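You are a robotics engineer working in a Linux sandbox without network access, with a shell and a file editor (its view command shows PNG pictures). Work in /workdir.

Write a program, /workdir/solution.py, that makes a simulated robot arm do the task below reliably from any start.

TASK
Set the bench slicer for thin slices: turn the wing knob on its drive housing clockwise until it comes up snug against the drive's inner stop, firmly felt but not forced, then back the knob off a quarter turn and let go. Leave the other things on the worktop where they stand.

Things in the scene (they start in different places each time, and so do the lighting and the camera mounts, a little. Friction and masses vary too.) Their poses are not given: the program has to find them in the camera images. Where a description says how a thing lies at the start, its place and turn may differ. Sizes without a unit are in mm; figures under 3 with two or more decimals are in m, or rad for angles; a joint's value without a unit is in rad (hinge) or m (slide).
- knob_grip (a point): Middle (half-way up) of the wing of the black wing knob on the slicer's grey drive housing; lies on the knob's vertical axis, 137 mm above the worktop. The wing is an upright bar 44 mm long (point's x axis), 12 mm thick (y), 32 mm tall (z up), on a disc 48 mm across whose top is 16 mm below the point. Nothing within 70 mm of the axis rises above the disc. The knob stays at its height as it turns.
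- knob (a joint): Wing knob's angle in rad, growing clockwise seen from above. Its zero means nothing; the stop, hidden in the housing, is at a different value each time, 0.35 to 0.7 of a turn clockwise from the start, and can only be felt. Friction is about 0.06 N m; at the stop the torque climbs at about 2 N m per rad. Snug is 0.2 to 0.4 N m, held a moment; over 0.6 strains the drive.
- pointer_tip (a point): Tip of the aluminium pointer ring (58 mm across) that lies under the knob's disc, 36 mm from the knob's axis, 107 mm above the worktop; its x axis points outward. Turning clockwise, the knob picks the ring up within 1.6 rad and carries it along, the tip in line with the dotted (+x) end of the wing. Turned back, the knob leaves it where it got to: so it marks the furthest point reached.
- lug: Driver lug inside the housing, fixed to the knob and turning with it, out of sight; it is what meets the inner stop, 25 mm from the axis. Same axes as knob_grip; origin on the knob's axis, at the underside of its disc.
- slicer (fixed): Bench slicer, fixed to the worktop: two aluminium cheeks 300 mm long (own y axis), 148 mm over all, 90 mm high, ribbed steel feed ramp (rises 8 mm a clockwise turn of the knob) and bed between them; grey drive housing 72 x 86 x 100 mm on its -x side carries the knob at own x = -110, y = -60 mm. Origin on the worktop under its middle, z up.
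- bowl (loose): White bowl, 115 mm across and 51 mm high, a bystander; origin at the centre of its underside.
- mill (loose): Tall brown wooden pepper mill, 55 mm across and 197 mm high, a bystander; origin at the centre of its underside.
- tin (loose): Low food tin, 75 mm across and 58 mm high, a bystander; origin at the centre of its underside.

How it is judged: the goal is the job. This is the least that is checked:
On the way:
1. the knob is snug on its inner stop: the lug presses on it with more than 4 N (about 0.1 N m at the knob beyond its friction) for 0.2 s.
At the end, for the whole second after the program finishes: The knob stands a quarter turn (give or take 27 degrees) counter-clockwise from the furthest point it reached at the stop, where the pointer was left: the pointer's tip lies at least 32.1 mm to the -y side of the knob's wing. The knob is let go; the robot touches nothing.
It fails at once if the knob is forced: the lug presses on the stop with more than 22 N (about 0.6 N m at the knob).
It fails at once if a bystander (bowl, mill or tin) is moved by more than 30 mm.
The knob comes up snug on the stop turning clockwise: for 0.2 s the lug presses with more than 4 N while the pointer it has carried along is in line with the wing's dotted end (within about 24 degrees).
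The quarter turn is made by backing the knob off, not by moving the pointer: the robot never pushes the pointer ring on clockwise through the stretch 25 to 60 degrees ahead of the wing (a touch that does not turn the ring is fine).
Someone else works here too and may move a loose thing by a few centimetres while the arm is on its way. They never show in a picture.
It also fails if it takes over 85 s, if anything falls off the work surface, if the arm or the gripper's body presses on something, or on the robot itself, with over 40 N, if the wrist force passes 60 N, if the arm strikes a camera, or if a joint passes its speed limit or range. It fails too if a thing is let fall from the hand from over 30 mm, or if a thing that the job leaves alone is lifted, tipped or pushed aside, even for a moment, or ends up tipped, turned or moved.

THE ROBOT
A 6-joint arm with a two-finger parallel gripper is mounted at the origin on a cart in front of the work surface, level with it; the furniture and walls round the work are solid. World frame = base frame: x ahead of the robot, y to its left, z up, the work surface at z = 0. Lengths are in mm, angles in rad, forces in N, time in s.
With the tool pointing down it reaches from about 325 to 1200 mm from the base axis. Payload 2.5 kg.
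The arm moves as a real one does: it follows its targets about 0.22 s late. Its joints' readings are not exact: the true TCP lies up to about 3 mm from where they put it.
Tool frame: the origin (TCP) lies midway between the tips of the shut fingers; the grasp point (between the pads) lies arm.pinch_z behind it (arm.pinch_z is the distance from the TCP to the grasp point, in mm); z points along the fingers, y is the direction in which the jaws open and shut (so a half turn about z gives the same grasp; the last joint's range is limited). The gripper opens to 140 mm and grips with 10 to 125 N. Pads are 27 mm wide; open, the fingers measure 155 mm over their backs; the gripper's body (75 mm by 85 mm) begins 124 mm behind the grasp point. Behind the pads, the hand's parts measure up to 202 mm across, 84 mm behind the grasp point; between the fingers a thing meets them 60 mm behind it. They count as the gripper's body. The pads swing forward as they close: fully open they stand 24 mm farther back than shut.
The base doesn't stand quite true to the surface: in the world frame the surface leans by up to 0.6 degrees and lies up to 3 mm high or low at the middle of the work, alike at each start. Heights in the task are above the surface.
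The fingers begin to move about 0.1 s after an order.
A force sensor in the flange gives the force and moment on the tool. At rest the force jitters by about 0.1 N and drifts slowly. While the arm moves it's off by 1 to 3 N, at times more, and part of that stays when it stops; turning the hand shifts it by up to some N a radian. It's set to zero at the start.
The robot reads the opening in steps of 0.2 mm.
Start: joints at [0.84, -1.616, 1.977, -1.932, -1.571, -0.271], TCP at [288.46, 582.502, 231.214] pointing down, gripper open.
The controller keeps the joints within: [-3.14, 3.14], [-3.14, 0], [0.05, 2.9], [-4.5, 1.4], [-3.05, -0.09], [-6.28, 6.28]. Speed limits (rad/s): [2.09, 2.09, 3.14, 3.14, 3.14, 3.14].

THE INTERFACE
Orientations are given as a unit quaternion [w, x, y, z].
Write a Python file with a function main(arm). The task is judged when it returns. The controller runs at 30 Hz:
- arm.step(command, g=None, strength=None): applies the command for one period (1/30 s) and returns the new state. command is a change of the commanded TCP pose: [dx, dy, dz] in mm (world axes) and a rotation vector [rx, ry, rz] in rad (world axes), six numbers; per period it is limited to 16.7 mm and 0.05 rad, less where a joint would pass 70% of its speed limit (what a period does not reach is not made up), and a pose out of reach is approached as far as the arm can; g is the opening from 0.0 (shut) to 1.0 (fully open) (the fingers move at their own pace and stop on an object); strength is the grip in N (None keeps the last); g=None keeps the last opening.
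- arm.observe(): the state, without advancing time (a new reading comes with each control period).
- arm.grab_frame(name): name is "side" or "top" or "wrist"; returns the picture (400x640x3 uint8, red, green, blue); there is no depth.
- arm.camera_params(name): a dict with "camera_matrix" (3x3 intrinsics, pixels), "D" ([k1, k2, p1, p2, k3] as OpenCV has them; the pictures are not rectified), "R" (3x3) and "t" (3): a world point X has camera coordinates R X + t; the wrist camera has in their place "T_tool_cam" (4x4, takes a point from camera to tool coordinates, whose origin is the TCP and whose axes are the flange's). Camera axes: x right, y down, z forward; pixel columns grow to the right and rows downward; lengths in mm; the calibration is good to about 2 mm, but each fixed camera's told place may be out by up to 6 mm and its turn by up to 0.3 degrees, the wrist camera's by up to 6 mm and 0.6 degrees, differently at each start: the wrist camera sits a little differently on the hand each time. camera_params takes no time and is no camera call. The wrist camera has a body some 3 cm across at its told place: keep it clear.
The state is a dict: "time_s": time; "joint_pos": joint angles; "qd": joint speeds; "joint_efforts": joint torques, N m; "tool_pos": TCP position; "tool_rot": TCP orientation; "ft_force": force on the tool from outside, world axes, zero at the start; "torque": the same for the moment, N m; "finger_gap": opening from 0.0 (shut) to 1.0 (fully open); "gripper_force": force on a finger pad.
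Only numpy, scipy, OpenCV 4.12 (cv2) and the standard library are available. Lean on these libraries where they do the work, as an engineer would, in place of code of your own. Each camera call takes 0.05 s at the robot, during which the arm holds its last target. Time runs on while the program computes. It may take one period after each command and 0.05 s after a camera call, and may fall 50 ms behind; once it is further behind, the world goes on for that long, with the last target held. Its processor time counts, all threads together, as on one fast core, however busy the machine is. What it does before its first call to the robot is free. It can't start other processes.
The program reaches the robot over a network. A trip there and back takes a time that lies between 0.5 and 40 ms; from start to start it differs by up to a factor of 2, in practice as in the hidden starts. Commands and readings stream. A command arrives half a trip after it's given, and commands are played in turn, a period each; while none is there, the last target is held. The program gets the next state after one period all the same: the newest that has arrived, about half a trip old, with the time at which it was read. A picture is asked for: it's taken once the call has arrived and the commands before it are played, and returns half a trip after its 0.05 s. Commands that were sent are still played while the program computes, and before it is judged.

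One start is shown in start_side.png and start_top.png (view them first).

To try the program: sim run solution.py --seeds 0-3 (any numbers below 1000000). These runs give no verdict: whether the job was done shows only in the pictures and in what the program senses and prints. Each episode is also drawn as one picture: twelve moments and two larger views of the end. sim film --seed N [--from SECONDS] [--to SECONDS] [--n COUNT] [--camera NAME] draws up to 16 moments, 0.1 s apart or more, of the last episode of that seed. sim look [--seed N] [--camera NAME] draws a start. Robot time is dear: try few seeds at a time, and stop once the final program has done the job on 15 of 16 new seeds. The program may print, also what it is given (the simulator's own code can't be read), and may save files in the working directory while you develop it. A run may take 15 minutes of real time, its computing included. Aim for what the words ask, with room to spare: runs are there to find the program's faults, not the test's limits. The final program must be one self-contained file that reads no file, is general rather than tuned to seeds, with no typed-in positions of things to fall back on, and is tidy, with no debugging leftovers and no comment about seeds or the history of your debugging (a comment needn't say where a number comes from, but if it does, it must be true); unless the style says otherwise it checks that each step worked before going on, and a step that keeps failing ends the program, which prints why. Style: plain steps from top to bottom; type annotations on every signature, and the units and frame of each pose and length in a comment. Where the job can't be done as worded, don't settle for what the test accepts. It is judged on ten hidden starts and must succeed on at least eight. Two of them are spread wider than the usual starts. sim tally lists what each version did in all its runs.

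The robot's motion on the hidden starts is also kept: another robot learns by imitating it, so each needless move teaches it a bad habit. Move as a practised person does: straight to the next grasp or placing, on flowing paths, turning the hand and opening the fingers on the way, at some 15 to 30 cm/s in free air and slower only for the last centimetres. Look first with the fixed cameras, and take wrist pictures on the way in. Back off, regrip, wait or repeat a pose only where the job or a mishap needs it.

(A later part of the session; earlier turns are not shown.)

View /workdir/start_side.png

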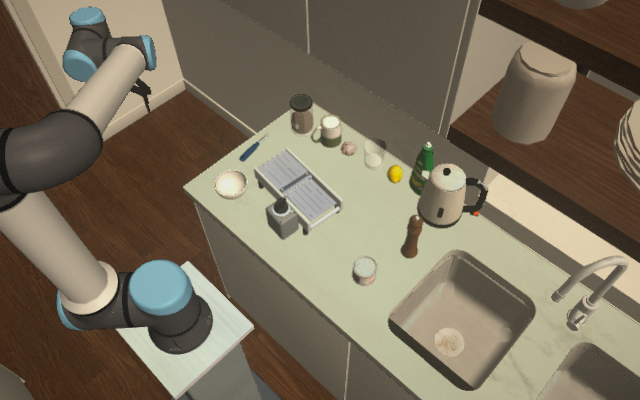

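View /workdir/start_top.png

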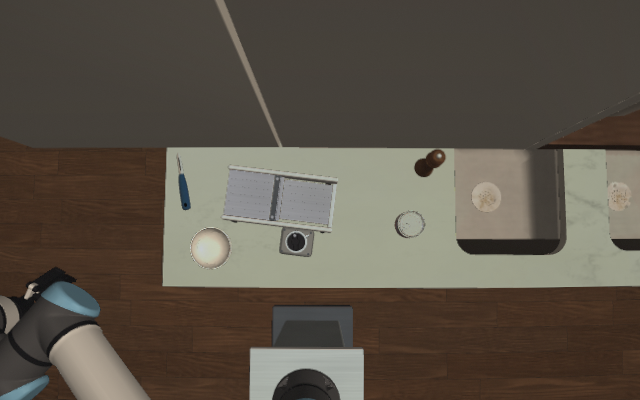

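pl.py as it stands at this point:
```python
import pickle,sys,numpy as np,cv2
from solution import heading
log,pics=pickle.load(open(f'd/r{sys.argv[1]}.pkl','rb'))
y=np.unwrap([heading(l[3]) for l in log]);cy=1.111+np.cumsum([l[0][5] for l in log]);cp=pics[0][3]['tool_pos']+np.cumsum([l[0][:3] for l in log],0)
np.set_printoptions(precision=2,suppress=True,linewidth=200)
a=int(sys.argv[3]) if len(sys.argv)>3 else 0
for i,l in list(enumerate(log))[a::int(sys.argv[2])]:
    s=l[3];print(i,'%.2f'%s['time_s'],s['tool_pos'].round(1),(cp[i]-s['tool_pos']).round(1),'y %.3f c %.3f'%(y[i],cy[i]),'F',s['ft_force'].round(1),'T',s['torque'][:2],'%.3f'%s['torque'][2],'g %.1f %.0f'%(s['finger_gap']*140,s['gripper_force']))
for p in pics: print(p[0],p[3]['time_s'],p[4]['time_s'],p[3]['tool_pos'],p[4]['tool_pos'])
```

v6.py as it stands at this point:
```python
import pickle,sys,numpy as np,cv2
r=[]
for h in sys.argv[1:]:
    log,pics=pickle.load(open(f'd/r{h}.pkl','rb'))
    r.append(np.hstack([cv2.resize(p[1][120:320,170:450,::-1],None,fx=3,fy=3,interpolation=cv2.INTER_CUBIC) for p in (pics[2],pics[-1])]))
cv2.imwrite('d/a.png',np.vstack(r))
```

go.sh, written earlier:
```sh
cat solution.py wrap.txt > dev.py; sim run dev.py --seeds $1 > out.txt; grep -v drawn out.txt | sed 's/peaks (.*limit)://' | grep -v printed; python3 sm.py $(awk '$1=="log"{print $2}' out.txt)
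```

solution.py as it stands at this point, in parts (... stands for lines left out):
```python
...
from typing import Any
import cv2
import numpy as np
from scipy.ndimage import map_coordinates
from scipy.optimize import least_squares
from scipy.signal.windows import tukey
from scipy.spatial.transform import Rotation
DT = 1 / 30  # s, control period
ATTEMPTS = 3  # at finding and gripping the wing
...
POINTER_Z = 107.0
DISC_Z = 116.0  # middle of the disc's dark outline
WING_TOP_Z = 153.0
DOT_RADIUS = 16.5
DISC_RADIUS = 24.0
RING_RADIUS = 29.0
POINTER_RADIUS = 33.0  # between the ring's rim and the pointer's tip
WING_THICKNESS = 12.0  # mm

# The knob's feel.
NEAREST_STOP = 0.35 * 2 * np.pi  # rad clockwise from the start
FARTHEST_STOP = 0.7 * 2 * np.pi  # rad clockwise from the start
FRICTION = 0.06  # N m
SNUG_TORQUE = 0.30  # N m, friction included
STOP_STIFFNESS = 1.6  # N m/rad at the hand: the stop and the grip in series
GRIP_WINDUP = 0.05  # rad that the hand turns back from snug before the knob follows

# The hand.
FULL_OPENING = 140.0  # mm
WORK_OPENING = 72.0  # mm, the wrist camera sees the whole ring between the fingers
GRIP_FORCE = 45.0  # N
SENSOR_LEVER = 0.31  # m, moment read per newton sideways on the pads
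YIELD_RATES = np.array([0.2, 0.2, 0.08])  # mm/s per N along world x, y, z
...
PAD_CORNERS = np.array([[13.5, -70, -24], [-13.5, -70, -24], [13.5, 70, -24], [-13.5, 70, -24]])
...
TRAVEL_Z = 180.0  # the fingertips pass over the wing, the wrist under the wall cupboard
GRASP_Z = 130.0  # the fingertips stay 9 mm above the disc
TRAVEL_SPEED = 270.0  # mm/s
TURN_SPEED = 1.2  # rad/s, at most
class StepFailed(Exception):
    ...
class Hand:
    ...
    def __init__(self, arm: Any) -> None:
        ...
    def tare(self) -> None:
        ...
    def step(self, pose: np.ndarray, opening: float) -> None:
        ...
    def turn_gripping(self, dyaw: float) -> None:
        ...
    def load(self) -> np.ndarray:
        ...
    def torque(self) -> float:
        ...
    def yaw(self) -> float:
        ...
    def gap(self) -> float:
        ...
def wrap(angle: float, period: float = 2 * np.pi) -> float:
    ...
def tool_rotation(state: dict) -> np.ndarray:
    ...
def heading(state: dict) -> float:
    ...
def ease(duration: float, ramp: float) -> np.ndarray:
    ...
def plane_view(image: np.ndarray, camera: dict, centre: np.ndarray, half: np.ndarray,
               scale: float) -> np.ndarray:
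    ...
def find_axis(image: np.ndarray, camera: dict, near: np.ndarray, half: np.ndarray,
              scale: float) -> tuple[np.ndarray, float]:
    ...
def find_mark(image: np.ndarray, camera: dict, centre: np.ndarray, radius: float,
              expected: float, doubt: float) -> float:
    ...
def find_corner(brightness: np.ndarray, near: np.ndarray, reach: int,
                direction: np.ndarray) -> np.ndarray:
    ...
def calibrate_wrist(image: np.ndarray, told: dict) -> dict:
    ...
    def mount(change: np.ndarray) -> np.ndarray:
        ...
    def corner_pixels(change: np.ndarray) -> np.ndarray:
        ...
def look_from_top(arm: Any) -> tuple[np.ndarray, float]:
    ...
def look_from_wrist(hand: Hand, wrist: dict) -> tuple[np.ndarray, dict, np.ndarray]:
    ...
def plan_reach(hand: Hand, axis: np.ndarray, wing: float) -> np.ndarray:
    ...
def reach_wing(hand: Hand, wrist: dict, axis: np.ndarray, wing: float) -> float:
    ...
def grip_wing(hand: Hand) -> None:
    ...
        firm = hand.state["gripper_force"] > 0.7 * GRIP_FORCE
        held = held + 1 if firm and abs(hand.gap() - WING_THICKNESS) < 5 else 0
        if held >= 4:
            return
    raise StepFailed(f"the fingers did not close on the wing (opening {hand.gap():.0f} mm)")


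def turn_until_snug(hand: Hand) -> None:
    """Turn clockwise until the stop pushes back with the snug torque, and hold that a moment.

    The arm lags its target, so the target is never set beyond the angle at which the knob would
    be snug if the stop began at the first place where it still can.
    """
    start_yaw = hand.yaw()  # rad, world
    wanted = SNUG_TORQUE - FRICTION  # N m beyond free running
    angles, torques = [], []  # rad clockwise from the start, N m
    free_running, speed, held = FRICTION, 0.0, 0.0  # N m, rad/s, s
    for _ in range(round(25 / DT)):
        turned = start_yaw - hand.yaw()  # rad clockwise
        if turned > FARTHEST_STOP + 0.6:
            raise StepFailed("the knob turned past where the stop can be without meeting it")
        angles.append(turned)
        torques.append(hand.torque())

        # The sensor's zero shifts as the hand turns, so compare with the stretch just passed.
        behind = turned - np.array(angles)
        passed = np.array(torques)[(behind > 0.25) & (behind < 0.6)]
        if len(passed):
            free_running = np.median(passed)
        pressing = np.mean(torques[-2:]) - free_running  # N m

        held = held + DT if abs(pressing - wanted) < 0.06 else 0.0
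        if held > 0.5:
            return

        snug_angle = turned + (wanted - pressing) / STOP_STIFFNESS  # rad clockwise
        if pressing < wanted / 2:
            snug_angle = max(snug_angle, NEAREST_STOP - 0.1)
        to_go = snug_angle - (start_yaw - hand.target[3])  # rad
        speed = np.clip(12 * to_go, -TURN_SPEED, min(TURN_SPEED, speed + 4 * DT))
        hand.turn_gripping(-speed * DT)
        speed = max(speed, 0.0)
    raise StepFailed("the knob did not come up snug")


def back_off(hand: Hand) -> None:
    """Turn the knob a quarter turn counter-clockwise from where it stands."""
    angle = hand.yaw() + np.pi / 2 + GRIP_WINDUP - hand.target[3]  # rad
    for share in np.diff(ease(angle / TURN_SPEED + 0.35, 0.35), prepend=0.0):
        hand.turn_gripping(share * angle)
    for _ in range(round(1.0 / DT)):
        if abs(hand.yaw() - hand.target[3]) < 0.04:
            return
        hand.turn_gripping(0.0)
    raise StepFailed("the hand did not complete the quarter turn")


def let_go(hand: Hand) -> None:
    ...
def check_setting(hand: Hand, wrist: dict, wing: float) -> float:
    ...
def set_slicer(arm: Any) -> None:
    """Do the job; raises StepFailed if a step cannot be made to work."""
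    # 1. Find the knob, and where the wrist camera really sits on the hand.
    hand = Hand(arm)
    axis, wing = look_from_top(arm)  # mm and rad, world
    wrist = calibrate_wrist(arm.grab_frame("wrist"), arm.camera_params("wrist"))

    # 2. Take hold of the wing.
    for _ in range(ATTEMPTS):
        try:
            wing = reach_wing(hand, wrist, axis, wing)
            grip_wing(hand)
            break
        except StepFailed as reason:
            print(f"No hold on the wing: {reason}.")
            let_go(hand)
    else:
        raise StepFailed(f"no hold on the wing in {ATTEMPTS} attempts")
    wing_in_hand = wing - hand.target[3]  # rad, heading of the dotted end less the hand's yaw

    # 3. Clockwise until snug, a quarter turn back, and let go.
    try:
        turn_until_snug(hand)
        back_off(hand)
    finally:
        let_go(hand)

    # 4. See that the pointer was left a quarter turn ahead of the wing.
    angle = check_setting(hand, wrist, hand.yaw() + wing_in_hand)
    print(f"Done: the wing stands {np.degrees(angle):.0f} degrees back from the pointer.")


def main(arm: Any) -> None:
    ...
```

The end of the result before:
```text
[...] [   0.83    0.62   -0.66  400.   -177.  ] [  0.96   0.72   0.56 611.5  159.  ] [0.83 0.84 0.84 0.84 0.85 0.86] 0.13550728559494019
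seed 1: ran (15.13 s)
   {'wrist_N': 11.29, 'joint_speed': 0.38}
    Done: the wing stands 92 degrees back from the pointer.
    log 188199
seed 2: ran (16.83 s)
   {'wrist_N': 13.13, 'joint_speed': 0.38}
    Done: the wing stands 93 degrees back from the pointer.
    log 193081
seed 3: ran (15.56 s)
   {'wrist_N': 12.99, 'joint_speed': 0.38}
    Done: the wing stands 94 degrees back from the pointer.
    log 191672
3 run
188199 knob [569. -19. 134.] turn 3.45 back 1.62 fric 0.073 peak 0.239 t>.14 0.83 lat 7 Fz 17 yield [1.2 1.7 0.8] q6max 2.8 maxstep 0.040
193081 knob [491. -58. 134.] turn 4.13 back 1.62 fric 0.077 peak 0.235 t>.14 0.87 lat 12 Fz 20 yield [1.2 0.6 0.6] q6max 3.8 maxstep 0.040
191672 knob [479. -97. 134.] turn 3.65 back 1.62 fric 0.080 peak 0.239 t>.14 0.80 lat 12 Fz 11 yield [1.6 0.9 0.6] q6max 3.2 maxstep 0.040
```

```bash
cd /workdir; python3 pl.py 193081 5 75; python3 v6.py 188199 193081 191672
```

View /workdir/d/a.png

```text
75 2.70 [449.2  91.9 180.2] [ 19.8 -65.6  -0.2] y 0.141 c 0.013 F [-1.6 -1.3  0.1] T [0.   0.01] 0.001 g 71.9 0
80 2.87 [462.8  49.8 180.1] [ 18.9 -62.9  -0.1] y 0.058 c -0.065 F [-2.1 -0.4  0.1] T [-0.02  0.01] -0.026 g 71.9 0
85 3.03 [475.8   9.3 180.1] [ 15.1 -50.6  -0.1] y -0.022 c -0.121 F [-0.9 -1.6  0.4] T [-0.05 -0.03] -0.022 g 71.9 0
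90 3.20 [486.1 -23.8 180.1] [  9.1 -30.8  -1.3] y -0.087 c -0.147 F [-1.8 -1.8  0.3] T [-0.1  -0.05] -0.035 g 71.9 0
95 3.37 [492.4 -44.6 179.3] [  3.6 -12.4  -6.6] y -0.127 c -0.152 F [-1.1 -1.5  0.3] T [-0.12 -0.03] -0.019 g 71.9 0
100 3.53 [495.1 -53.6 175.3] [  0.9  -3.4 -13.3] y -0.145 c -0.152 F [-0.6 -1.4  0.5] T [-0.06 -0.01] -0.020 g 71.9 0
105 3.79 [495.9 -56.6 163.3] [ -0.6  -0.5 -12.9] y -0.151 c -0.149 F [-1.7 -1.   0.9] T [-0.  0.] -0.013 g 71.9 0
110 3.96 [495.7 -57.1 155.2] [ -2.7  -0.6 -16. ] y -0.150 c -0.139 F [-1.4 -1.1  0.4] T [ 0.   -0.02] -0.018 g 71.9 0
115 4.12 [494.  -57.4 145. ] [ -3.5  -0.7 -13. ] y -0.143 c -0.128 F [-2.1 -1.6  0.7] T [-0.01  0.01] -0.016 g 71.9 0
120 4.29 [491.8 -57.9 136.4] [-2.8 -0.6 -6.4] y -0.134 c -0.122 F [-0.9 -0.6 -0.3] T [-0.01 -0.  ] -0.011 g 71.9 0
125 4.46 [489.9 -58.3 131.9] [-0.9 -0.2 -1.9] y -0.126 c -0.122 F [-1.2 -0.4  0.8] T [-0.03  0.02] -0.006 g 71.9 0
130 4.62 [489.2 -58.4 130.5] [-0.2 -0.1 -0.5] y -0.123 c -0.122 F [-0.9 -0.7  0.6] T [-0.02  0.02] -0.008 g 35.1 0
135 4.79 [489.2 -58.3 130.4] [-0.2 -0.1 -0.2] y -0.122 c -0.122 F [-5.5  5.5 11.4] T [2.15 1.72] 0.021 g 10.0 47
140 4.96 [489.1 -58.2 130.4] [-0.4  0.1 -0.1] y -0.122 c -0.148 F [-4.3  4.5  8.8] T [1.83 1.22] 0.004 g 10.0 47
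145 5.12 [489.1 -58.1 130.4] [-0.4  0.1 -0.1] y -0.139 c -0.282 F [-0.6  1.9  3.7] T [ 1.16 -0.07] 0.069 g 10.0 46
150 5.29 [489.  -58.  130.5] [-0.3  0.1 -0.1] y -0.227 c -0.482 F [ 1.4  1.4 -0.7] T [ 0.53 -1.09] 0.058 g 10.0 46
155 5.46 [489.  -57.9 130.5] [-0.1  0.  -0.1] y -0.387 c -0.682 F [ 2.2 -0.3 -2.2] T [ 0.36 -1.44] 0.066 g 10.0 46
160 5.62 [489.1 -57.8 130.5] [-0.   0.  -0.1] y -0.577 c -0.882 F [ 1.4  0.4 -0.5] T [ 0.44 -1.21] 0.065 g 10.0 46
165 5.79 [489.2 -57.7 130.5] [-0.  -0.  -0.1] y -0.774 c -1.082 F [ 0.   1.8 -0.2] T [ 0.62 -0.82] 0.058 g 10.0 46
170 5.96 [489.3 -57.7 130.5] [-0.1  0.  -0.1] y -0.973 c -1.282 F [-1.4  2.   0.6] T [ 0.7  -0.65] 0.059 g 10.0 46
175 6.12 [489.4 -57.6 130.5] [-0.1  0.  -0.1] y -1.173 c -1.482 F [-0.6  1.3  0.8] T [ 0.63 -0.73] 0.083 g 10.0 46
180 6.29 [489.5 -57.6 130.5] [-0.1  0.  -0.1] y -1.373 c -1.682 F [ 0.2  0.8 -0.3] T [ 0.44 -0.93] 0.110 g 10.0 46
185 6.46 [489.5 -57.5 130.5] [-0.1  0.  -0.1] y -1.573 c -1.882 F [-0.5  1.3 -1.1] T [ 0.21 -1.15] 0.094 g 10.0 46
190 6.62 [489.7 -57.5 130.5] [-0.   0.  -0.1] y -1.773 c -2.082 F [ 0.1  0.1 -1.2] T [ 0.01 -1.19] 0.090 g 10.0 46
195 6.79 [489.8 -57.5 130.5] [-0.   0.  -0.2] y -1.973 c -2.208 F [ 0.9  1.  -1.6] T [-0.18 -1.11] 0.083 g 10.0 46
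200 6.96 [489.9 -57.6 130.5] [-0.   0.1 -0.2] y -2.129 c -2.233 F [-0.6  0.9 -0.1] T [-0.28 -0.8 ] 0.088 g 10.0 46
205 7.12 [490.  -57.6 130.5] [-0.   0.1 -0.1] y -2.204 c -2.318 F [-1.5  0.8  1. ] T [-0.24 -0.36] 0.076 g 10.0 46
210 7.29 [490.  -57.6 130.5] [-0.1  0.1 -0.1] y -2.277 c -2.387 F [-2.9  0.2  1.6] T [-0.26 -0.12] 0.086 g 10.0 46
215 7.46 [490.  -57.6 130.5] [-0.1  0.1 -0.1] y -2.350 c -2.468 F [-2.5  0.9  0.8] T [-0.3  -0.13] 0.107 g 10.0 46
220 7.62 [490.1 -57.7 130.5] [-0.1  0.1 -0.1] y -2.424 c -2.532 F [-2.3  0.4  0.5] T [-0.38 -0.23] 0.096 g 10.0 46
225 7.79 [490.1 -57.7 130.5] [-0.1  0.1 -0.1] y -2.494 c -2.603 F [-2.1  1.  -0.3] T [-0.49 -0.32] 0.091 g 10.0 46
230 7.96 [490.1 -57.8 130.5] [-0.1  0.1 -0.1] y -2.565 c -2.674 F [-2.  -0.1  0.6] T [-0.54 -0.33] 0.092 g 10.0 46
235 8.12 [490.1 -57.8 130.5] [-0.1  0.1 -0.1] y -2.636 c -2.748 F [-1.6  0.5  1.1] T [-0.56 -0.26] 0.104 g 10.0 46
240 8.29 [490.1 -57.9 130.5] [-0.1  0.  -0.1] y -2.707 c -2.820 F [-2.   0.9 -0.1] T [-0.52 -0.21] 0.108 g 10.0 46
245 8.46 [490.2 -57.9 130.5] [-0.1  0.  -0.1] y -2.779 c -2.888 F [-0.5  0.5 -0.1] T [-0.48 -0.14] 0.092 g 10.0 46
250 8.62 [490.2 -57.9 130.5] [-0.1  0.  -0.1] y -2.850 c -2.959 F [-2.1  0.2  0.5] T [-0.4  -0.11] 0.111 g 10.0 46
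255 8.79 [490.2 -58.  130.5] [-0.1  0.  -0.1] y -2.921 c -3.029 F [-1.4  0.3  1. ] T [-0.39 -0.06] 0.086 g 10.0 46
260 8.96 [490.2 -58.  130.5] [-0.1  0.  -0.1] y -2.991 c -3.105 F [-2.3  1.3  0.1] T [-0.39 -0.05] 0.102 g 10.0 46
265 9.12 [490.2 -58.1 130.5] [-0.1  0.  -0.1] y -3.065 c -3.172 F [-1.4  0.1  0.2] T [-0.41 -0.04] 0.105 g 10.0 46
270 9.29 [490.2 -58.1 130.5] [-0.   0.  -0.1] y -3.136 c -3.247 F [-1.4  0.6  0.1] T [-0.43 -0.05] 0.104 g 10.0 46
275 9.46 [490.2 -58.2 130.5] [-0.   0.  -0.1] y -3.207 c -3.318 F [-1.4  0.9  1.4] T [-0.43 -0.02] 0.108 g 10.0 46
280 9.62 [490.2 -58.2 130.5] [-0.   0.  -0.1] y -3.279 c -3.387 F [-2.1  0.9  1.2] T [-0.42 -0.  ] 0.102 g 10.0 46
285 9.79 [490.2 -58.2 130.5] [-0.  0. -0.] y -3.350 c -3.466 F [-1.8  0.9  0.4] T [-0.42  0.03] 0.107 g 10.0 46
290 9.96 [490.2 -58.3 130.5] [-0.   0.  -0.1] y -3.424 c -3.538 F [-1.6  0.3 -0. ] T [-0.43  0.05] 0.101 g 10.0 46
295 10.12 [490.2 -58.3 130.5] [-0.  0. -0.] y -3.499 c -3.610 F [-1.2  0.4  0.3] T [-0.43  0.12] 0.105 g 10.0 46
300 10.29 [490.2 -58.4 130.5] [-0.  0. -0.] y -3.572 c -3.687 F [-1.4  0.6 -0.1] T [-0.41  0.14] 0.104 g 10.0 46
305 10.46 [490.1 -58.4 130.5] [-0.  0. -0.] y -3.646 c -3.759 F [-1.7  1.   0.6] T [-0.41  0.17] 0.099 g 10.0 46
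310 10.62 [490.1 -58.4 130.5] [-0.  0. -0.] y -3.720 c -3.833 F [-1.   1.3  0.3] T [-0.38  0.22] 0.099 g 10.0 46
315 10.79 [490.1 -58.5 130.5] [-0.  0. -0.] y -3.794 c -3.911 F [-1.7  0.8  0.5] T [-0.36  0.23] 0.109 g 10.0 46
320 10.96 [490.1 -58.5 130.5] [-0.  0. -0.] y -3.869 c -3.984 F [-0.8  0.4  0.6] T [-0.34  0.24] 0.097 g 10.0 46
325 11.12 [490.  -58.5 130.5] [-0. -0.  0.] y -3.943 c -4.060 F [-1.4  1.3  1.1] T [-0.33  0.24] 0.103 g 10.0 46
330 11.29 [490.  -58.6 130.5] [-0.  0.  0.] y -4.018 c -4.131 F [-1.3  1.4  1. ] T [-0.32  0.24] 0.099 g 10.0 46
335 11.46 [490.  -58.6 130.5] [ 0. -0.  0.] y -4.092 c -4.206 F [-1.5  1.2  0.4] T [-0.31  0.25] 0.099 g 10.0 46
340 11.62 [490.  -58.6 130.5] [-0. -0.  0.] y -4.166 c -4.242 F [ 0.6  1.7 -0.8] T [-0.28  0.06] 0.214 g 10.0 46
345 11.79 [490.  -58.6 130.5] [-0. -0.  0.] y -4.219 c -4.254 F [0.9 1.4 0.3] T [-0.23 -0.05] 0.278 g 10.0 46
350 11.96 [490.  -58.6 130.5] [ 0. -0.  0.] y -4.243 c -4.255 F [0.6 1.5 0.1] T [-0.17 -0.06] 0.316 g 10.0 46
355 12.12 [490.  -58.6 130.5] [ 0. -0.  0.] y -4.253 c -4.260 F [ 0.9  1.4 -0.4] T [-0.09 -0.04] 0.327 g 10.0 46
360 12.29 [490.  -58.6 130.5] [ 0. -0.  0.] y -4.257 c -4.263 F [ 0.8  1.8 -0.6] T [-0.05 -0.01] 0.338 g 10.0 46
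365 12.46 [490.  -58.7 130.5] [ 0. -0.  0.] y -4.261 c -4.238 F [ 1.2  1.6 -0.2] T [-0.02  0.03] 0.333 g 10.0 46
370 12.62 [490.  -58.7 130.5] [ 0. -0.  0.] y -4.245 c -4.098 F [-0.2  1.6  0.4] T [0.04 0.02] 0.167 g 10.0 46
375 12.79 [490.  -58.6 130.5] [ 0. -0.  0.] y -4.156 c -3.902 F [-0.7  2.5  0.5] T [0.13 0.14] 0.018 g 10.0 46
380 12.96 [490.  -58.6 130.5] [-0. -0.  0.] y -3.995 c -3.705 F [0.8 2.7 0. ] T [ 0.23 -0.14] -0.050 g 10.0 46
385 13.12 [490.  -58.6 130.5] [-0.  -0.1  0. ] y -3.808 c -3.508 F [ 0.6  3.5 -0.4] T [ 0.4  -0.52] -0.053 g 10.0 46
390 13.29 [490.1 -58.5 130.5] [ 0.  -0.1  0. ] y -3.614 c -3.312 F [ 1.7  5.1 -0.8] T [ 0.68 -0.72] -0.062 g 10.0 46
395 13.46 [490.1 -58.4 130.5] [ 0.  -0.1  0. ] y -3.418 c -3.115 F [0.5 4.7 0.1] T [ 0.99 -0.65] -0.035 g 10.0 46
400 13.62 [490.2 -58.3 130.5] [ 0.  -0.1  0. ] y -3.222 c -2.919 F [-0.1  5.   0.8] T [ 1.14 -0.38] -0.057 g 10.0 46
405 13.79 [490.2 -58.2 130.5] [ 0.  -0.1  0. ] y -3.025 c -2.731 F [-1.5  4.7  1.2] T [ 1.2  -0.08] -0.047 g 10.0 46
410 13.96 [490.2 -58.1 130.5] [ 0. -0.  0.] y -2.836 c -2.641 F [-2.8  6.3  1.9] T [1.17 0.17] -0.041 g 10.0 46
415 14.12 [490.2 -58.  130.5] [ 0.  -0.   0.1] y -2.705 c -2.637 F [-2.7  4.8  1.2] T [0.96 0.23] -0.052 g 10.0 46
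420 14.29 [490.2 -57.9 130.5] [ 0.  -0.   0.1] y -2.656 c -2.637 F [-2.8  3.6 -0.2] T [0.58 0.08] -0.048 g 10.0 46
425 14.46 [490.2 -57.9 130.5] [ 0.  -0.   0.2] y -2.642 c -2.637 F [-1.9  2.2  0.2] T [-0.04  0.  ] 0.018 g 30.3 0
430 14.62 [490.2 -57.9 130.8] [ 0.  -0.   7.7] y -2.638 c -2.637 F [-1.8  2.   0.1] T [-0.02  0.01] 0.018 g 70.7 0
435 14.79 [490.1 -57.9 135.3] [ 0.1 -0.1 22. ] y -2.637 c -2.637 F [-2.8  1.3 -1. ] T [-0.03 -0.  ] 0.029 g 71.9 0
440 14.96 [490.2 -57.9 148.7] [-0.   0.  26.2] y -2.637 c -2.637 F [-2.8  1.4 -0.4] T [-0.03 -0.01] 0.011 g 71.9 0
445 15.12 [490.4 -58.  165.4] [-0.2  0.1 14.6] y -2.637 c -2.637 F [-2.4  1.7  0.7] T [-0.01 -0.02] 0.011 g 71.9 0
450 15.29 [490.4 -58.  175.7] [-0.2  0.1  4.3] y -2.637 c -2.637 F [-2.1  1.7  0.2] T [-0.04 -0.  ] 0.007 g 71.9 0
top 0.0 0.075 [288.45 582.5  231.21] [288.46 582.5  231.21]
wrist 0.075 0.1667 [288.46 582.5  231.21] [288.46 582.5  231.22]
wrist 3.5667 3.6583 [495.35 -54.4  173.92] [495.76 -55.83 169.38]
wrist 15.425 15.5167 [490.32 -57.97 178.58] [490.27 -57.95 179.35]
```

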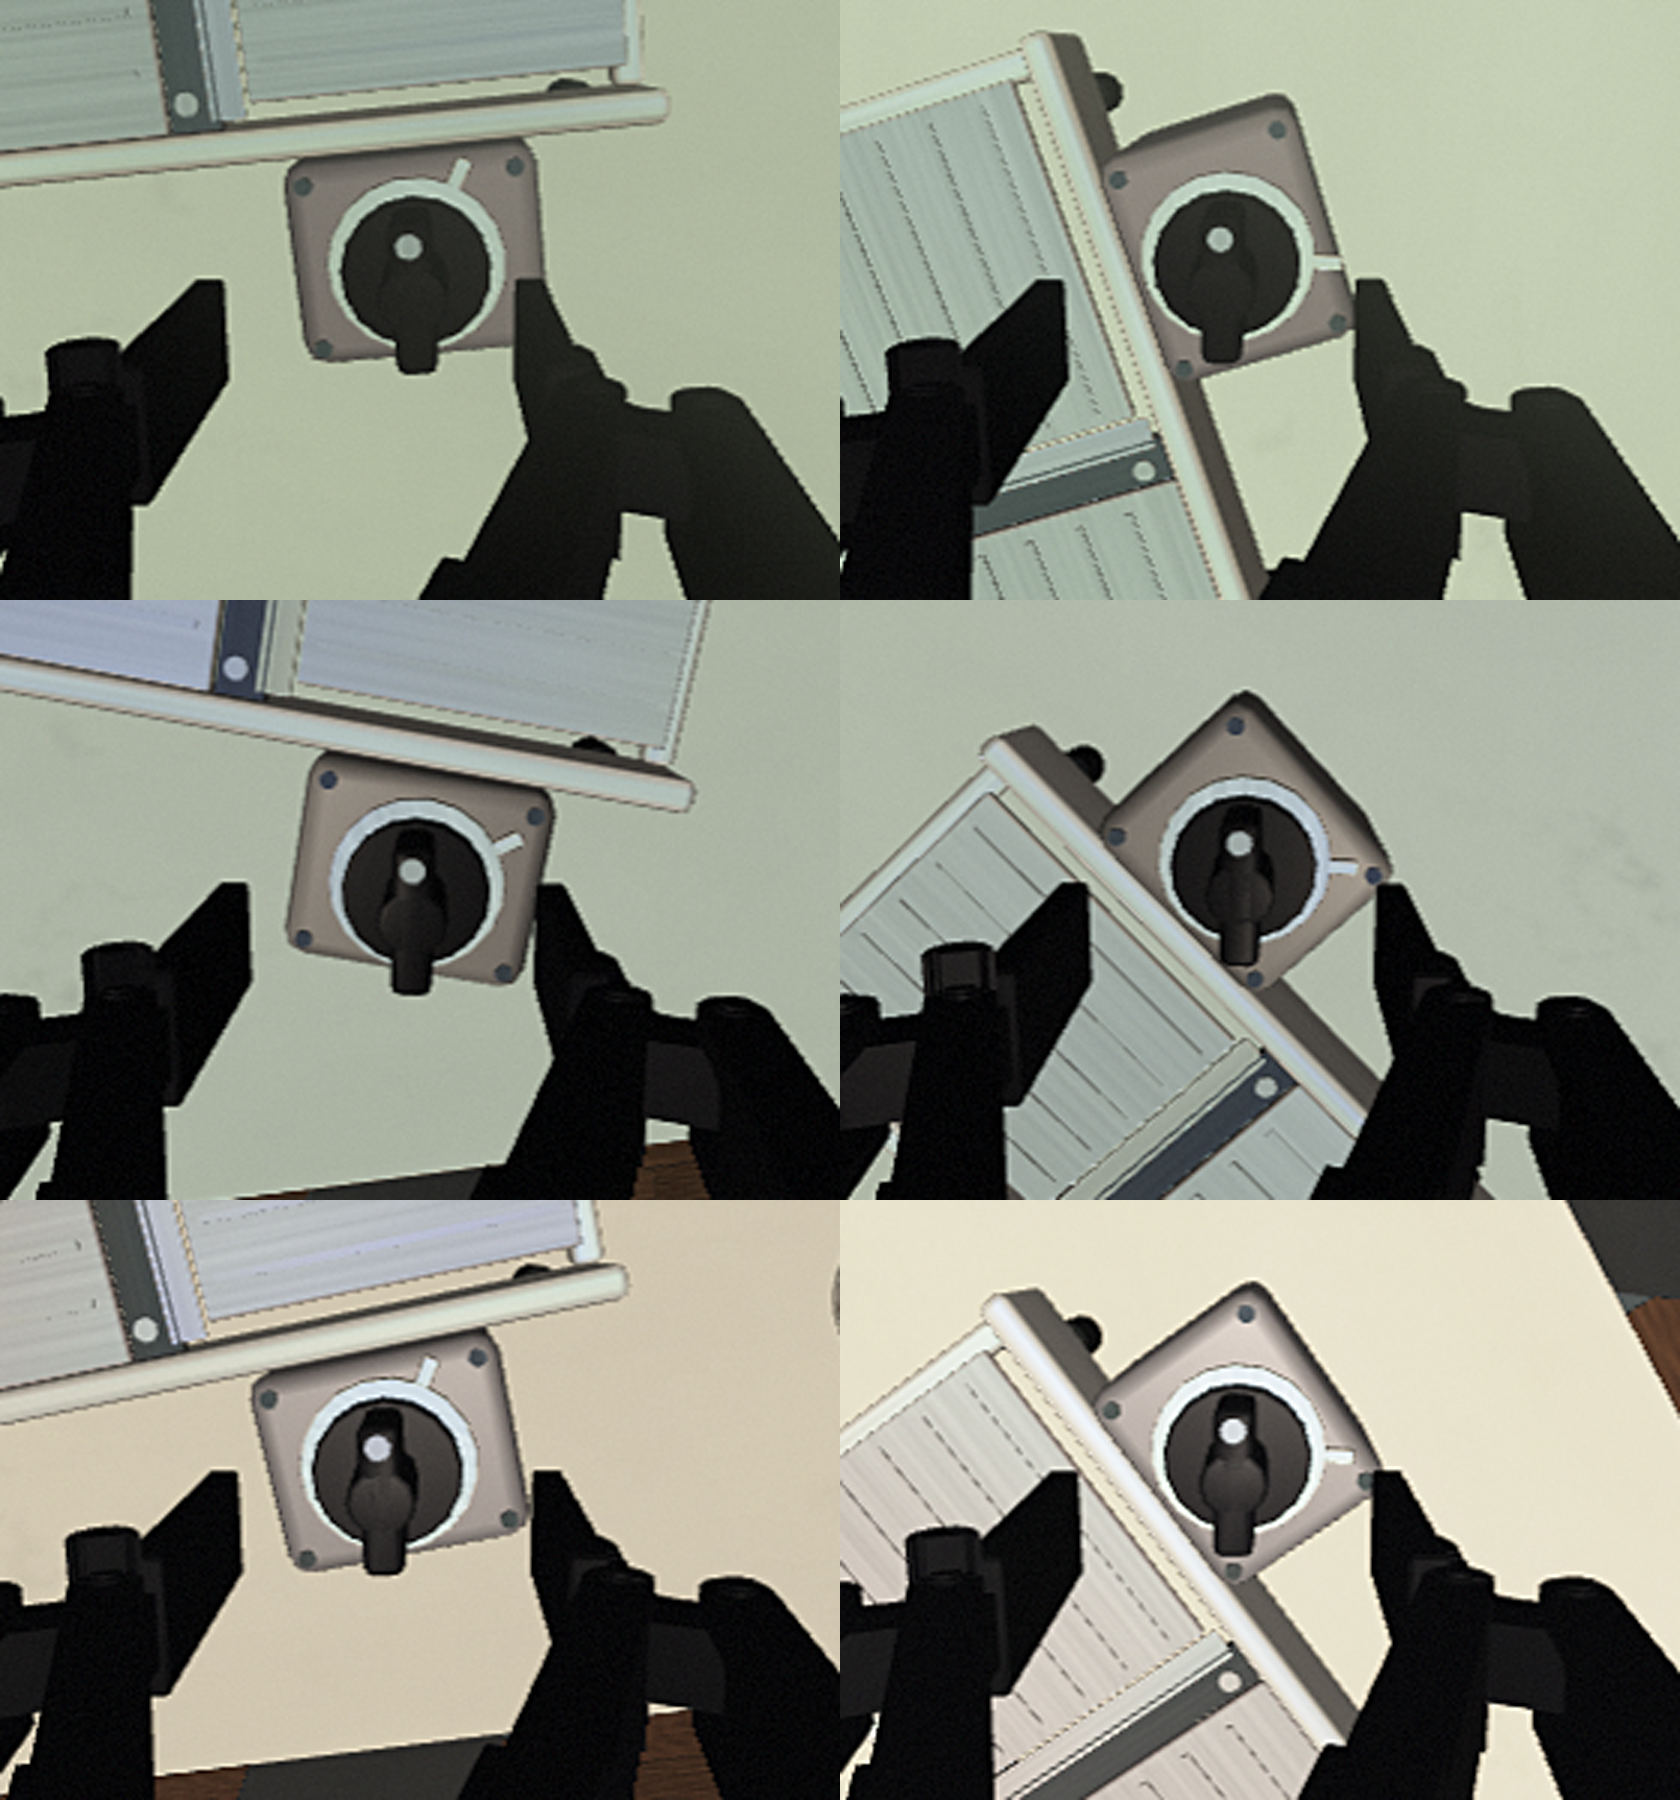

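```bash
cd /workdir; python3 - <<'E'
s=open('solution.py').read()
s=s.replace("GRIP_WINDUP = 0.05  # rad that the hand turns back from snug before the knob follows\n","").replace(" + GRIP_WINDUP","")
s=s.replace('''        if pressing < wanted / 2:
            snug_angle = max(snug_angle, NEAREST_STOP - 0.1)
''','''        if pressing < wanted / 2:  # faster while the stop must still be far off
            snug_angle += 0.35 * max(0.0, NEAREST_STOP - turned)
''')
s=s.replace('''        speed = np.clip(12 * to_go, -TURN_SPEED, min(TURN_SPEED, speed + 4 * DT))
        hand.turn_gripping(-speed * DT)
        speed = max(speed, 0.0)
''','''        fastest = min(TURN_SPEED, max(speed, 0.0) + 4 * DT)  # rad/s, gathering speed gently
        speed = np.clip(12 * to_go, -TURN_SPEED, fastest)
        hand.turn_gripping(-speed * DT)
''')
s=s.replace('''def turn_until_snug(hand: Hand) -> None:
    """Turn clockwise until the stop pushes back with the snug torque, and hold that a moment.
''','''def turn_until_snug(hand: Hand) -> float:
    """Turn clockwise until snug on the stop, hold that a moment, and return the peak torque (N m).
''')
s=s.replace('''        if held > 0.5:
            return
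''','''        if held > 0.5:
            return max(np.array(torques)[behind < 0.25]) - free_running + FRICTION
''')
s=s.replace("        turn_until_snug(hand)\n","        torque = turn_until_snug(hand)  # N m\n")
s=s.replace('''print(f"Done: the wing stands {np.degrees(angle):.0f} degrees back from the pointer.")''','''print(f"Done: snug at {torque:.2f} N m, then backed off {np.degrees(angle):.0f} degrees.")''')
open('solution.py','w').write(s)
E
echo "print(np.argsort(-S[:,3])[:4],np.argsort(S[:,3])[:2],np.argsort(S[:,0])[:4])" >> v8.py; far=$(python3 v8.py | tail -1); echo $far; f=$(echo $far | tr -d '[' | awk '{print $1}'); bash go.sh $f,24,31
```

```text
[61 1 37 43] [68 75] [95 61 31 51]
seed 61: ran (14.73 s)
   {'wrist_N': 11.82, 'joint_speed': 0.38}
    Done: snug at 0.29 N m, then backed off 91 degrees.
    log 191003
seed 24: ran (32.14 s)
   {'wrist_N': 10.27, 'joint_speed': 0.38}
    Stopped: the knob did not come up snug.
    log 190050
seed 31: ran (15.5 s)
   {'wrist_N': 8.12, 'joint_speed': 0.38}
    Done: snug at 0.31 N m, then backed off 91 degrees.
    log 189372
3 run
191003 knob [587. -35. 134.] turn 3.09 back 1.58 fric 0.077 peak 0.235 t>.14 0.90 lat 10 Fz 20 yield [1.1 2.3 0.9] q6max 2.3 maxstep 0.040
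190050 knob [525.  -4. 134.] turn 3.78 back 0.02 fric nan peak 0.316 t>.14 2.67 lat 8 Fz 14 yield [ 0.9 -0.5  0.5] q6max 3.6 maxstep 0.040
189372 knob [ 538. -184.  134.] turn 3.44 back 1.57 fric 0.080 peak 0.244 t>.14 0.80 lat 7 Fz 15 yield [2.  0.4 0.6] q6max 3.2 maxstep 0.040
numpy/_core/fromnumeric.py:3860: RuntimeWarning: Mean of empty slice.
  return _methods._mean(a, axis=axis, dtype=dtype,
numpy/_core/_methods.py:144: RuntimeWarning: invalid value encountered in scalar divide
  ret = ret.dtype.type(ret / rcount)
```

```bash
cd /workdir; python3 pl.py 190050 6 135 | cut -c1-150 | awk 'NR<75 || NR%6==0'
```

```text
135 4.78 [525.5  -6.1 130.4] [-0.3  0.1 -0.2] y -0.152 c -0.196 F [-4.   2.1  7.6] T [0.28 1.58] 0.039 g 10.0 47
141 4.97 [525.4  -6.  130.4] [-0.4  0.1 -0.1] y -0.197 c -0.392 F [1.  2.4 4.3] T [0.15 0.19] 0.014 g 10.0 47
147 5.17 [525.4  -5.9 130.4] [-0.3  0.  -0.1] y -0.356 c -0.632 F [ 4.3  2.6 -1.2] T [ 0.2  -1.01] -0.011 g 10.0 47
153 5.38 [525.4  -5.8 130.4] [-0.2 -0.  -0.2] y -0.577 c -0.872 F [ 5.7  2.9 -1. ] T [ 0.45 -1.34] 0.012 g 10.0 46
159 5.58 [525.5  -5.7 130.4] [-0.1 -0.  -0.2] y -0.814 c -1.112 F [ 5.7  3.8 -1. ] T [ 0.8  -1.14] -0.007 g 10.0 47
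165 5.78 [525.7  -5.7 130.4] [-0.1 -0.  -0.2] y -1.053 c -1.352 F [5.2 3.  1.2] T [ 0.84 -0.91] 0.010 g 10.0 47
171 5.97 [525.8  -5.6 130.4] [-0.1  0.  -0.1] y -1.293 c -1.592 F [4.7 1.5 0.8] T [ 0.57 -0.89] 0.018 g 10.0 47
177 6.17 [525.9  -5.6 130.4] [-0.1  0.1 -0.2] y -1.533 c -1.832 F [ 4.3  0.4 -1.2] T [ 0.28 -1.01] 0.013 g 10.0 47
183 6.38 [526.   -5.6 130.4] [-0.1  0.1 -0.2] y -1.773 c -2.057 F [ 5.1 -0.8 -1.1] T [-0.01 -1.08] 0.011 g 10.0 46
189 6.58 [526.2  -5.6 130.4] [-0.1  0.1 -0.2] y -1.995 c -2.214 F [ 6.4 -0.9 -1. ] T [-0.26 -0.96] 0.009 g 10.0 46
195 6.78 [526.3  -5.6 130.5] [-0.1  0.1 -0.2] y -2.168 c -2.340 F [ 4.3 -1.8 -0.2] T [-0.39 -0.65] -0.012 g 10.0 47
201 6.97 [526.3  -5.7 130.4] [-0.1  0.1 -0.2] y -2.306 c -2.445 F [ 2.8 -2.3  1.5] T [-0.42 -0.39] 0.017 g 10.0 47
207 7.17 [526.4  -5.7 130.4] [-0.1  0.1 -0.1] y -2.413 c -2.525 F [ 3.5 -3.   0.7] T [-0.47 -0.23] 0.001 g 10.0 47
213 7.38 [526.4  -5.8 130.4] [-0.1  0.1 -0.1] y -2.502 c -2.610 F [ 2.5 -2.4  1. ] T [-0.55 -0.22] 0.029 g 10.0 47
219 7.58 [526.4  -5.9 130.4] [-0.1  0.1 -0.1] y -2.587 c -2.695 F [ 2.4 -3.8  1.5] T [-0.59 -0.25] -0.000 g 10.0 47
225 7.78 [526.5  -5.9 130.4] [-0.1  0.1 -0.1] y -2.674 c -2.784 F [ 2.2 -2.  -0.1] T [-0.52 -0.24] 0.036 g 10.0 47
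231 7.97 [526.5  -6.  130.4] [-0.1  0.  -0.1] y -2.760 c -2.863 F [ 2.  -2.4  0.9] T [-0.43 -0.21] 0.012 g 10.0 47
237 8.18 [526.5  -6.  130.4] [-0.1  0.  -0.1] y -2.844 c -2.951 F [ 1.6 -2.2  0.3] T [-0.4  -0.16] 0.024 g 10.0 47
243 8.38 [526.5  -6.1 130.4] [-0.1  0.  -0.1] y -2.930 c -3.034 F [ 1.8 -2.4  0.1] T [-0.39 -0.17] 0.031 g 10.0 47
249 8.57 [526.5  -6.1 130.5] [-0.1  0.  -0.1] y -3.013 c -3.121 F [ 1.5 -2.6  0.4] T [-0.39 -0.11] 0.005 g 10.0 47
255 8.78 [526.5  -6.2 130.4] [-0.1  0.  -0.1] y -3.101 c -3.206 F [ 2.4 -2.5  0.9] T [-0.39 -0.07] 0.026 g 10.0 47
261 8.97 [526.5  -6.2 130.5] [-0.1  0.  -0.1] y -3.187 c -3.295 F [ 1.  -1.8  1. ] T [-0.38 -0.04] 0.027 g 10.0 47
267 9.18 [526.5  -6.3 130.4] [-0.  0. -0.] y -3.273 c -3.376 F [ 0.8 -2.1  0.5] T [-0.4  -0.01] 0.031 g 10.0 47
273 9.38 [526.5  -6.3 130.5] [-0.  0. -0.] y -3.356 c -3.457 F [ 0.5 -2.2  1.1] T [-0.41  0.02] 0.029 g 10.0 47
279 9.57 [526.5  -6.4 130.5] [-0.  0. -0.] y -3.439 c -3.546 F [ 0.8 -2.7  0.6] T [-0.39  0.05] 0.042 g 10.0 47
285 9.78 [526.5  -6.4 130.5] [-0.  0. -0.] y -3.524 c -3.625 F [-0.5 -2.7  0.5] T [-0.38  0.08] 0.057 g 10.0 47
291 9.97 [526.5  -6.4 130.5] [-0.  0. -0.] y -3.606 c -3.705 F [-0.  -1.4  0.3] T [-0.36  0.09] 0.059 g 10.0 47
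297 10.18 [526.4  -6.5 130.5] [-0. -0. -0.] y -3.687 c -3.799 F [-0.3 -2.1  0.1] T [-0.34  0.14] 0.042 g 10.0 47
303 10.38 [526.4  -6.5 130.5] [-0. -0. -0.] y -3.775 c -3.862 F [ 0.  -1.7  0.6] T [-0.27  0.08] 0.128 g 10.0 47
309 10.57 [526.4  -6.5 130.5] [-0. -0. -0.] y -3.842 c -3.881 F [ 0.1 -2.  -0.3] T [-0.2  -0.04] 0.222 g 10.0 47
315 10.78 [526.4  -6.5 130.5] [-0. -0. -0.] y -3.872 c -3.885 F [ 0.8 -1.1 -0.2] T [-0.12 -0.08] 0.269 g 10.0 47
321 10.97 [526.4  -6.5 130.5] [-0. -0. -0.] y -3.881 c -3.873 F [ 1.1 -0.5  0.5] T [-0.06 -0.05] 0.299 g 10.0 47
327 11.18 [526.4  -6.5 130.5] [ 0. -0.  0.] y -3.878 c -3.926 F [ 0.9 -0.8  0.5] T [-0.01 -0.06] 0.218 g 10.0 47
333 11.38 [526.4  -6.5 130.5] [ 0. -0.  0.] y -3.903 c -3.887 F [ 0.7 -0.8  0.6] T [-0.04 -0.04] 0.326 g 10.0 47
339 11.57 [526.4  -6.5 130.5] [ 0. -0.  0.] y -3.894 c -3.939 F [ 0.6 -0.9  0.1] T [-0.02 -0.06] 0.171 g 10.0 47
345 11.78 [526.4  -6.5 130.5] [ 0. -0.  0.] y -3.919 c -3.887 F [ 0.6 -0.7 -0.4] T [-0.03 -0.02] 0.347 g 10.0 46
351 11.97 [526.4  -6.5 130.5] [ 0. -0.  0.] y -3.902 c -3.939 F [ 0.9 -0.6  0.4] T [-0.02 -0.07] 0.192 g 10.0 47
357 12.18 [526.4  -6.5 130.5] [ 0. -0.  0.] y -3.923 c -3.895 F [ 0.5 -1.   0.1] T [-0.04  0.01] 0.356 g 10.0 46
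363 12.38 [526.4  -6.5 130.5] [ 0. -0.  0.] y -3.906 c -3.938 F [ 0.4 -0.6 -0.5] T [ 0.01 -0.04] 0.205 g 10.0 47
369 12.57 [526.4  -6.5 130.5] [ 0. -0.  0.] y -3.926 c -3.894 F [ 1.  -0.6 -0. ] T [-0.03  0.  ] 0.371 g 10.0 46
375 12.78 [526.4  -6.5 130.5] [ 0. -0.  0.] y -3.906 c -3.925 F [ 0.5 -1.  -0.4] T [ 0.01 -0.01] 0.195 g 10.0 47
381 12.97 [526.4  -6.5 130.5] [ 0. -0.  0.] y -3.921 c -3.904 F [ 0.1 -0.5 -0.2] T [-0.01  0.  ] 0.336 g 10.0 46
387 13.18 [526.4  -6.5 130.5] [ 0. -0.  0.] y -3.912 c -3.915 F [-0.5 -0.6  0. ] T [ 0.   -0.01] 0.180 g 10.0 47
393 13.38 [526.4  -6.5 130.5] [ 0. -0.  0.] y -3.920 c -3.910 F [ 0.5 -0.4 -0. ] T [-0.04 -0.01] 0.335 g 10.0 47
399 13.57 [526.4  -6.5 130.5] [ 0. -0.  0.] y -3.915 c -3.916 F [-0.  -0.4 -0.7] T [-0.01 -0.05] 0.195 g 10.0 47
405 13.78 [526.4  -6.5 130.5] [ 0. -0.  0.] y -3.921 c -3.916 F [ 0.8 -0.2 -0. ] T [-0.02 -0.01] 0.352 g 10.0 46
411 13.97 [526.4  -6.5 130.5] [ 0. -0.  0.] y -3.918 c -3.919 F [ 0.3 -0.5  0.4] T [-0.01 -0.04] 0.211 g 10.0 47
417 14.18 [526.4  -6.5 130.5] [ 0. -0.  0.] y -3.922 c -3.909 F [ 1.  -0.5  0.3] T [-0.02 -0.04] 0.343 g 10.0 46
423 14.38 [526.4  -6.5 130.5] [ 0. -0.  0.] y -3.913 c -3.910 F [ 1.  -0.3 -0.3] T [ 0.01 -0.06] 0.214 g 10.0 47
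429 14.57 [526.4  -6.5 130.5] [ 0. -0.  0.] y -3.915 c -3.909 F [ 0.7 -1.  -0.5] T [-0.01  0.  ] 0.334 g 10.0 46
435 14.78 [526.4  -6.5 130.5] [ 0. -0.  0.] y -3.911 c -3.904 F [ 0.7 -0.5 -0.6] T [ 0.02 -0.  ] 0.212 g 10.0 47
441 14.97 [526.4  -6.5 130.5] [ 0. -0.  0.] y -3.912 c -3.921 F [ 0.9 -0.3 -0.1] T [0.01 0.05] 0.364 g 10.0 47
447 15.18 [526.4  -6.5 130.5] [ 0. -0.  0.] y -3.913 c -3.896 F [ 1.3 -0.1 -0.4] T [ 0.01 -0.01] 0.213 g 10.0 47
453 15.38 [526.4  -6.5 130.5] [ 0. -0.  0.] y -3.908 c -3.926 F [ 0.4 -1.   0. ] T [-0.    0.02] 0.327 g 10.0 47
459 15.57 [526.4  -6.5 130.5] [ 0. -0.  0.] y -3.915 c -3.896 F [ 0.5 -0.4 -0.3] T [ 0.01 -0.02] 0.201 g 10.0 47
465 15.78 [526.4  -6.5 130.5] [ 0. -0.  0.] y -3.909 c -3.937 F [ 0.5 -1.   0. ] T [-0.01 -0.01] 0.323 g 10.0 47
471 15.97 [526.4  -6.5 130.5] [ 0. -0.  0.] y -3.921 c -3.898 F [ 0.5 -1.   0. ] T [-0.01 -0.02] 0.220 g 10.0 47
477 16.18 [526.4  -6.5 130.5] [ 0. -0.  0.] y -3.912 c -3.952 F [ 0.3 -1.   0.1] T [-0.02 -0.04] 0.330 g 10.0 47
483 16.38 [526.4  -6.5 130.5] [ 0. -0.  0.] y -3.928 c -3.896 F [ 0.5 -0.7 -0.7] T [-0.01 -0.02] 0.225 g 10.0 46
489 16.57 [526.4  -6.5 130.5] [ 0. -0. -0.] y -3.912 c -3.955 F [ 0.4 -1.4 -0. ] T [ 0.02 -0.  ] 0.265 g 10.0 47
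495 16.77 [526.4  -6.5 130.5] [ 0. -0.  0.] y -3.931 c -3.893 F [ 0.2 -0.8  0.4] T [-0.02  0.05] 0.266 g 10.0 47
501 16.98 [526.4  -6.5 130.5] [ 0. -0.  0.] y -3.912 c -3.948 F [ 0.2 -0.4  0.1] T [0.01 0.01] 0.251 g 10.0 47
507 17.18 [526.4  -6.5 130.5] [ 0. -0.  0.] y -3.927 c -3.884 F [ 0.9 -0.5 -0.2] T [-0.02 -0.02] 0.271 g 10.0 47
513 17.38 [526.4  -6.5 130.5] [ 0. -0.  0.] y -3.905 c -3.953 F [-0.2 -1.2 -0.5] T [ 0.02 -0.03] 0.197 g 10.0 47
519 17.57 [526.4  -6.5 130.5] [ 0. -0. -0.] y -3.930 c -3.897 F [ 0.6 -0.2  0. ] T [-0.01  0.02] 0.359 g 10.0 46
525 17.77 [526.4  -6.5 130.5] [ 0. -0. -0.] y -3.910 c -3.943 F [ 0.4 -0.3 -0.3] T [ 0.02 -0.01] 0.223 g 10.0 47
531 17.98 [526.4  -6.5 130.5] [-0. -0. -0.] y -3.927 c -3.895 F [ 0.7 -0.9  0. ] T [-0.01  0.03] 0.344 g 10.0 47
537 18.18 [526.4  -6.5 130.5] [-0. -0.  0.] y -3.909 c -3.945 F [ 0.5 -0.4 -0.1] T [ 0.   -0.03] 0.212 g 10.0 47
543 18.38 [526.4  -6.5 130.5] [ 0. -0. -0.] y -3.927 c -3.888 F [ 0.6 -0.5 -0.6] T [-0.01  0.02] 0.341 g 10.0 47
549 18.57 [526.4  -6.5 130.5] [-0. -0. -0.] y -3.906 c -3.939 F [1.1 0.  0.1] T [ 0.01 -0.01] 0.225 g 10.0 47
555 18.77 [526.4  -6.5 130.5] [-0. -0. -0.] y -3.922 c -3.881 F [ 1.2 -0.8  0.1] T [-0.02  0.  ] 0.353 g 10.0 47
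561 18.98 [526.4  -6.5 130.5] [ 0. -0.  0.] y -3.898 c -3.939 F [ 0.6 -0.6  0.4] T [ 0.02 -0.03] 0.198 g 10.0 47
567 19.18 [526.4  -6.5 130.5] [ 0. -0.  0.] y -3.921 c -3.890 F [ 0.8 -0.3  0.1] T [-0.04 -0.04] 0.357 g 10.0 47
573 19.38 [526.4  -6.5 130.5] [ 0. -0.  0.] y -3.903 c -3.936 F [ 0.7 -0.9  0. ] T [ 0.   -0.07] 0.188 g 10.0 47
597 20.18 [526.4  -6.5 130.5] [ 0. -0.  0.] y -3.913 c -3.926 F [ 0.7 -1.3 -0.2] T [ 0.01 -0.03] 0.216 g 10.0 47
633 21.38 [526.4  -6.5 130.5] [ 0. -0. -0.] y -3.915 c -3.920 F [ 0.2 -0.5 -0.3] T [0.05 0.02] 0.197 g 10.0 47
669 22.57 [526.4  -6.5 130.5] [ 0. -0.  0.] y -3.908 c -3.913 F [ 0.6  0.  -0.6] T [ 0.01 -0.06] 0.206 g 10.0 47
705 23.77 [526.4  -6.5 130.5] [ 0. -0.  0.] y -3.913 c -3.915 F [ 0.7 -0.1  0.3] T [-0.01 -0.06] 0.208 g 10.0 47
741 24.98 [526.4  -6.5 130.5] [ 0. -0.  0.] y -3.906 c -3.907 F [ 0.7 -0.4 -0.1] T [ 0.03 -0.01] 0.181 g 10.0 47
777 26.18 [526.4  -6.5 130.5] [ 0. -0.  0.] y -3.921 c -3.903 F [ 0.3 -0.7  0.2] T [-0.03 -0.08] 0.210 g 10.0 47
813 27.38 [526.4  -6.5 130.5] [ 0. -0.  0.] y -3.919 c -3.901 F [ 0.6 -0.4 -0. ] T [0.01 0.01] 0.201 g 10.0 47
849 28.57 [526.4  -6.5 130.5] [ 0. -0.  0.] y -3.925 c -3.893 F [ 0.6 -0.5  0. ] T [-0. -0.] 0.215 g 10.0 47
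885 29.77 [526.4  -6.5 130.5] [ 0. -0. -0.] y -3.923 c -3.916 F [ 0.6 -0.3 -0.3] T [-0.02  0.01] 0.321 g 10.0 47
top 0.0 0.0667 [288.46 582.5  231.21] [288.45 582.5  231.22]
```

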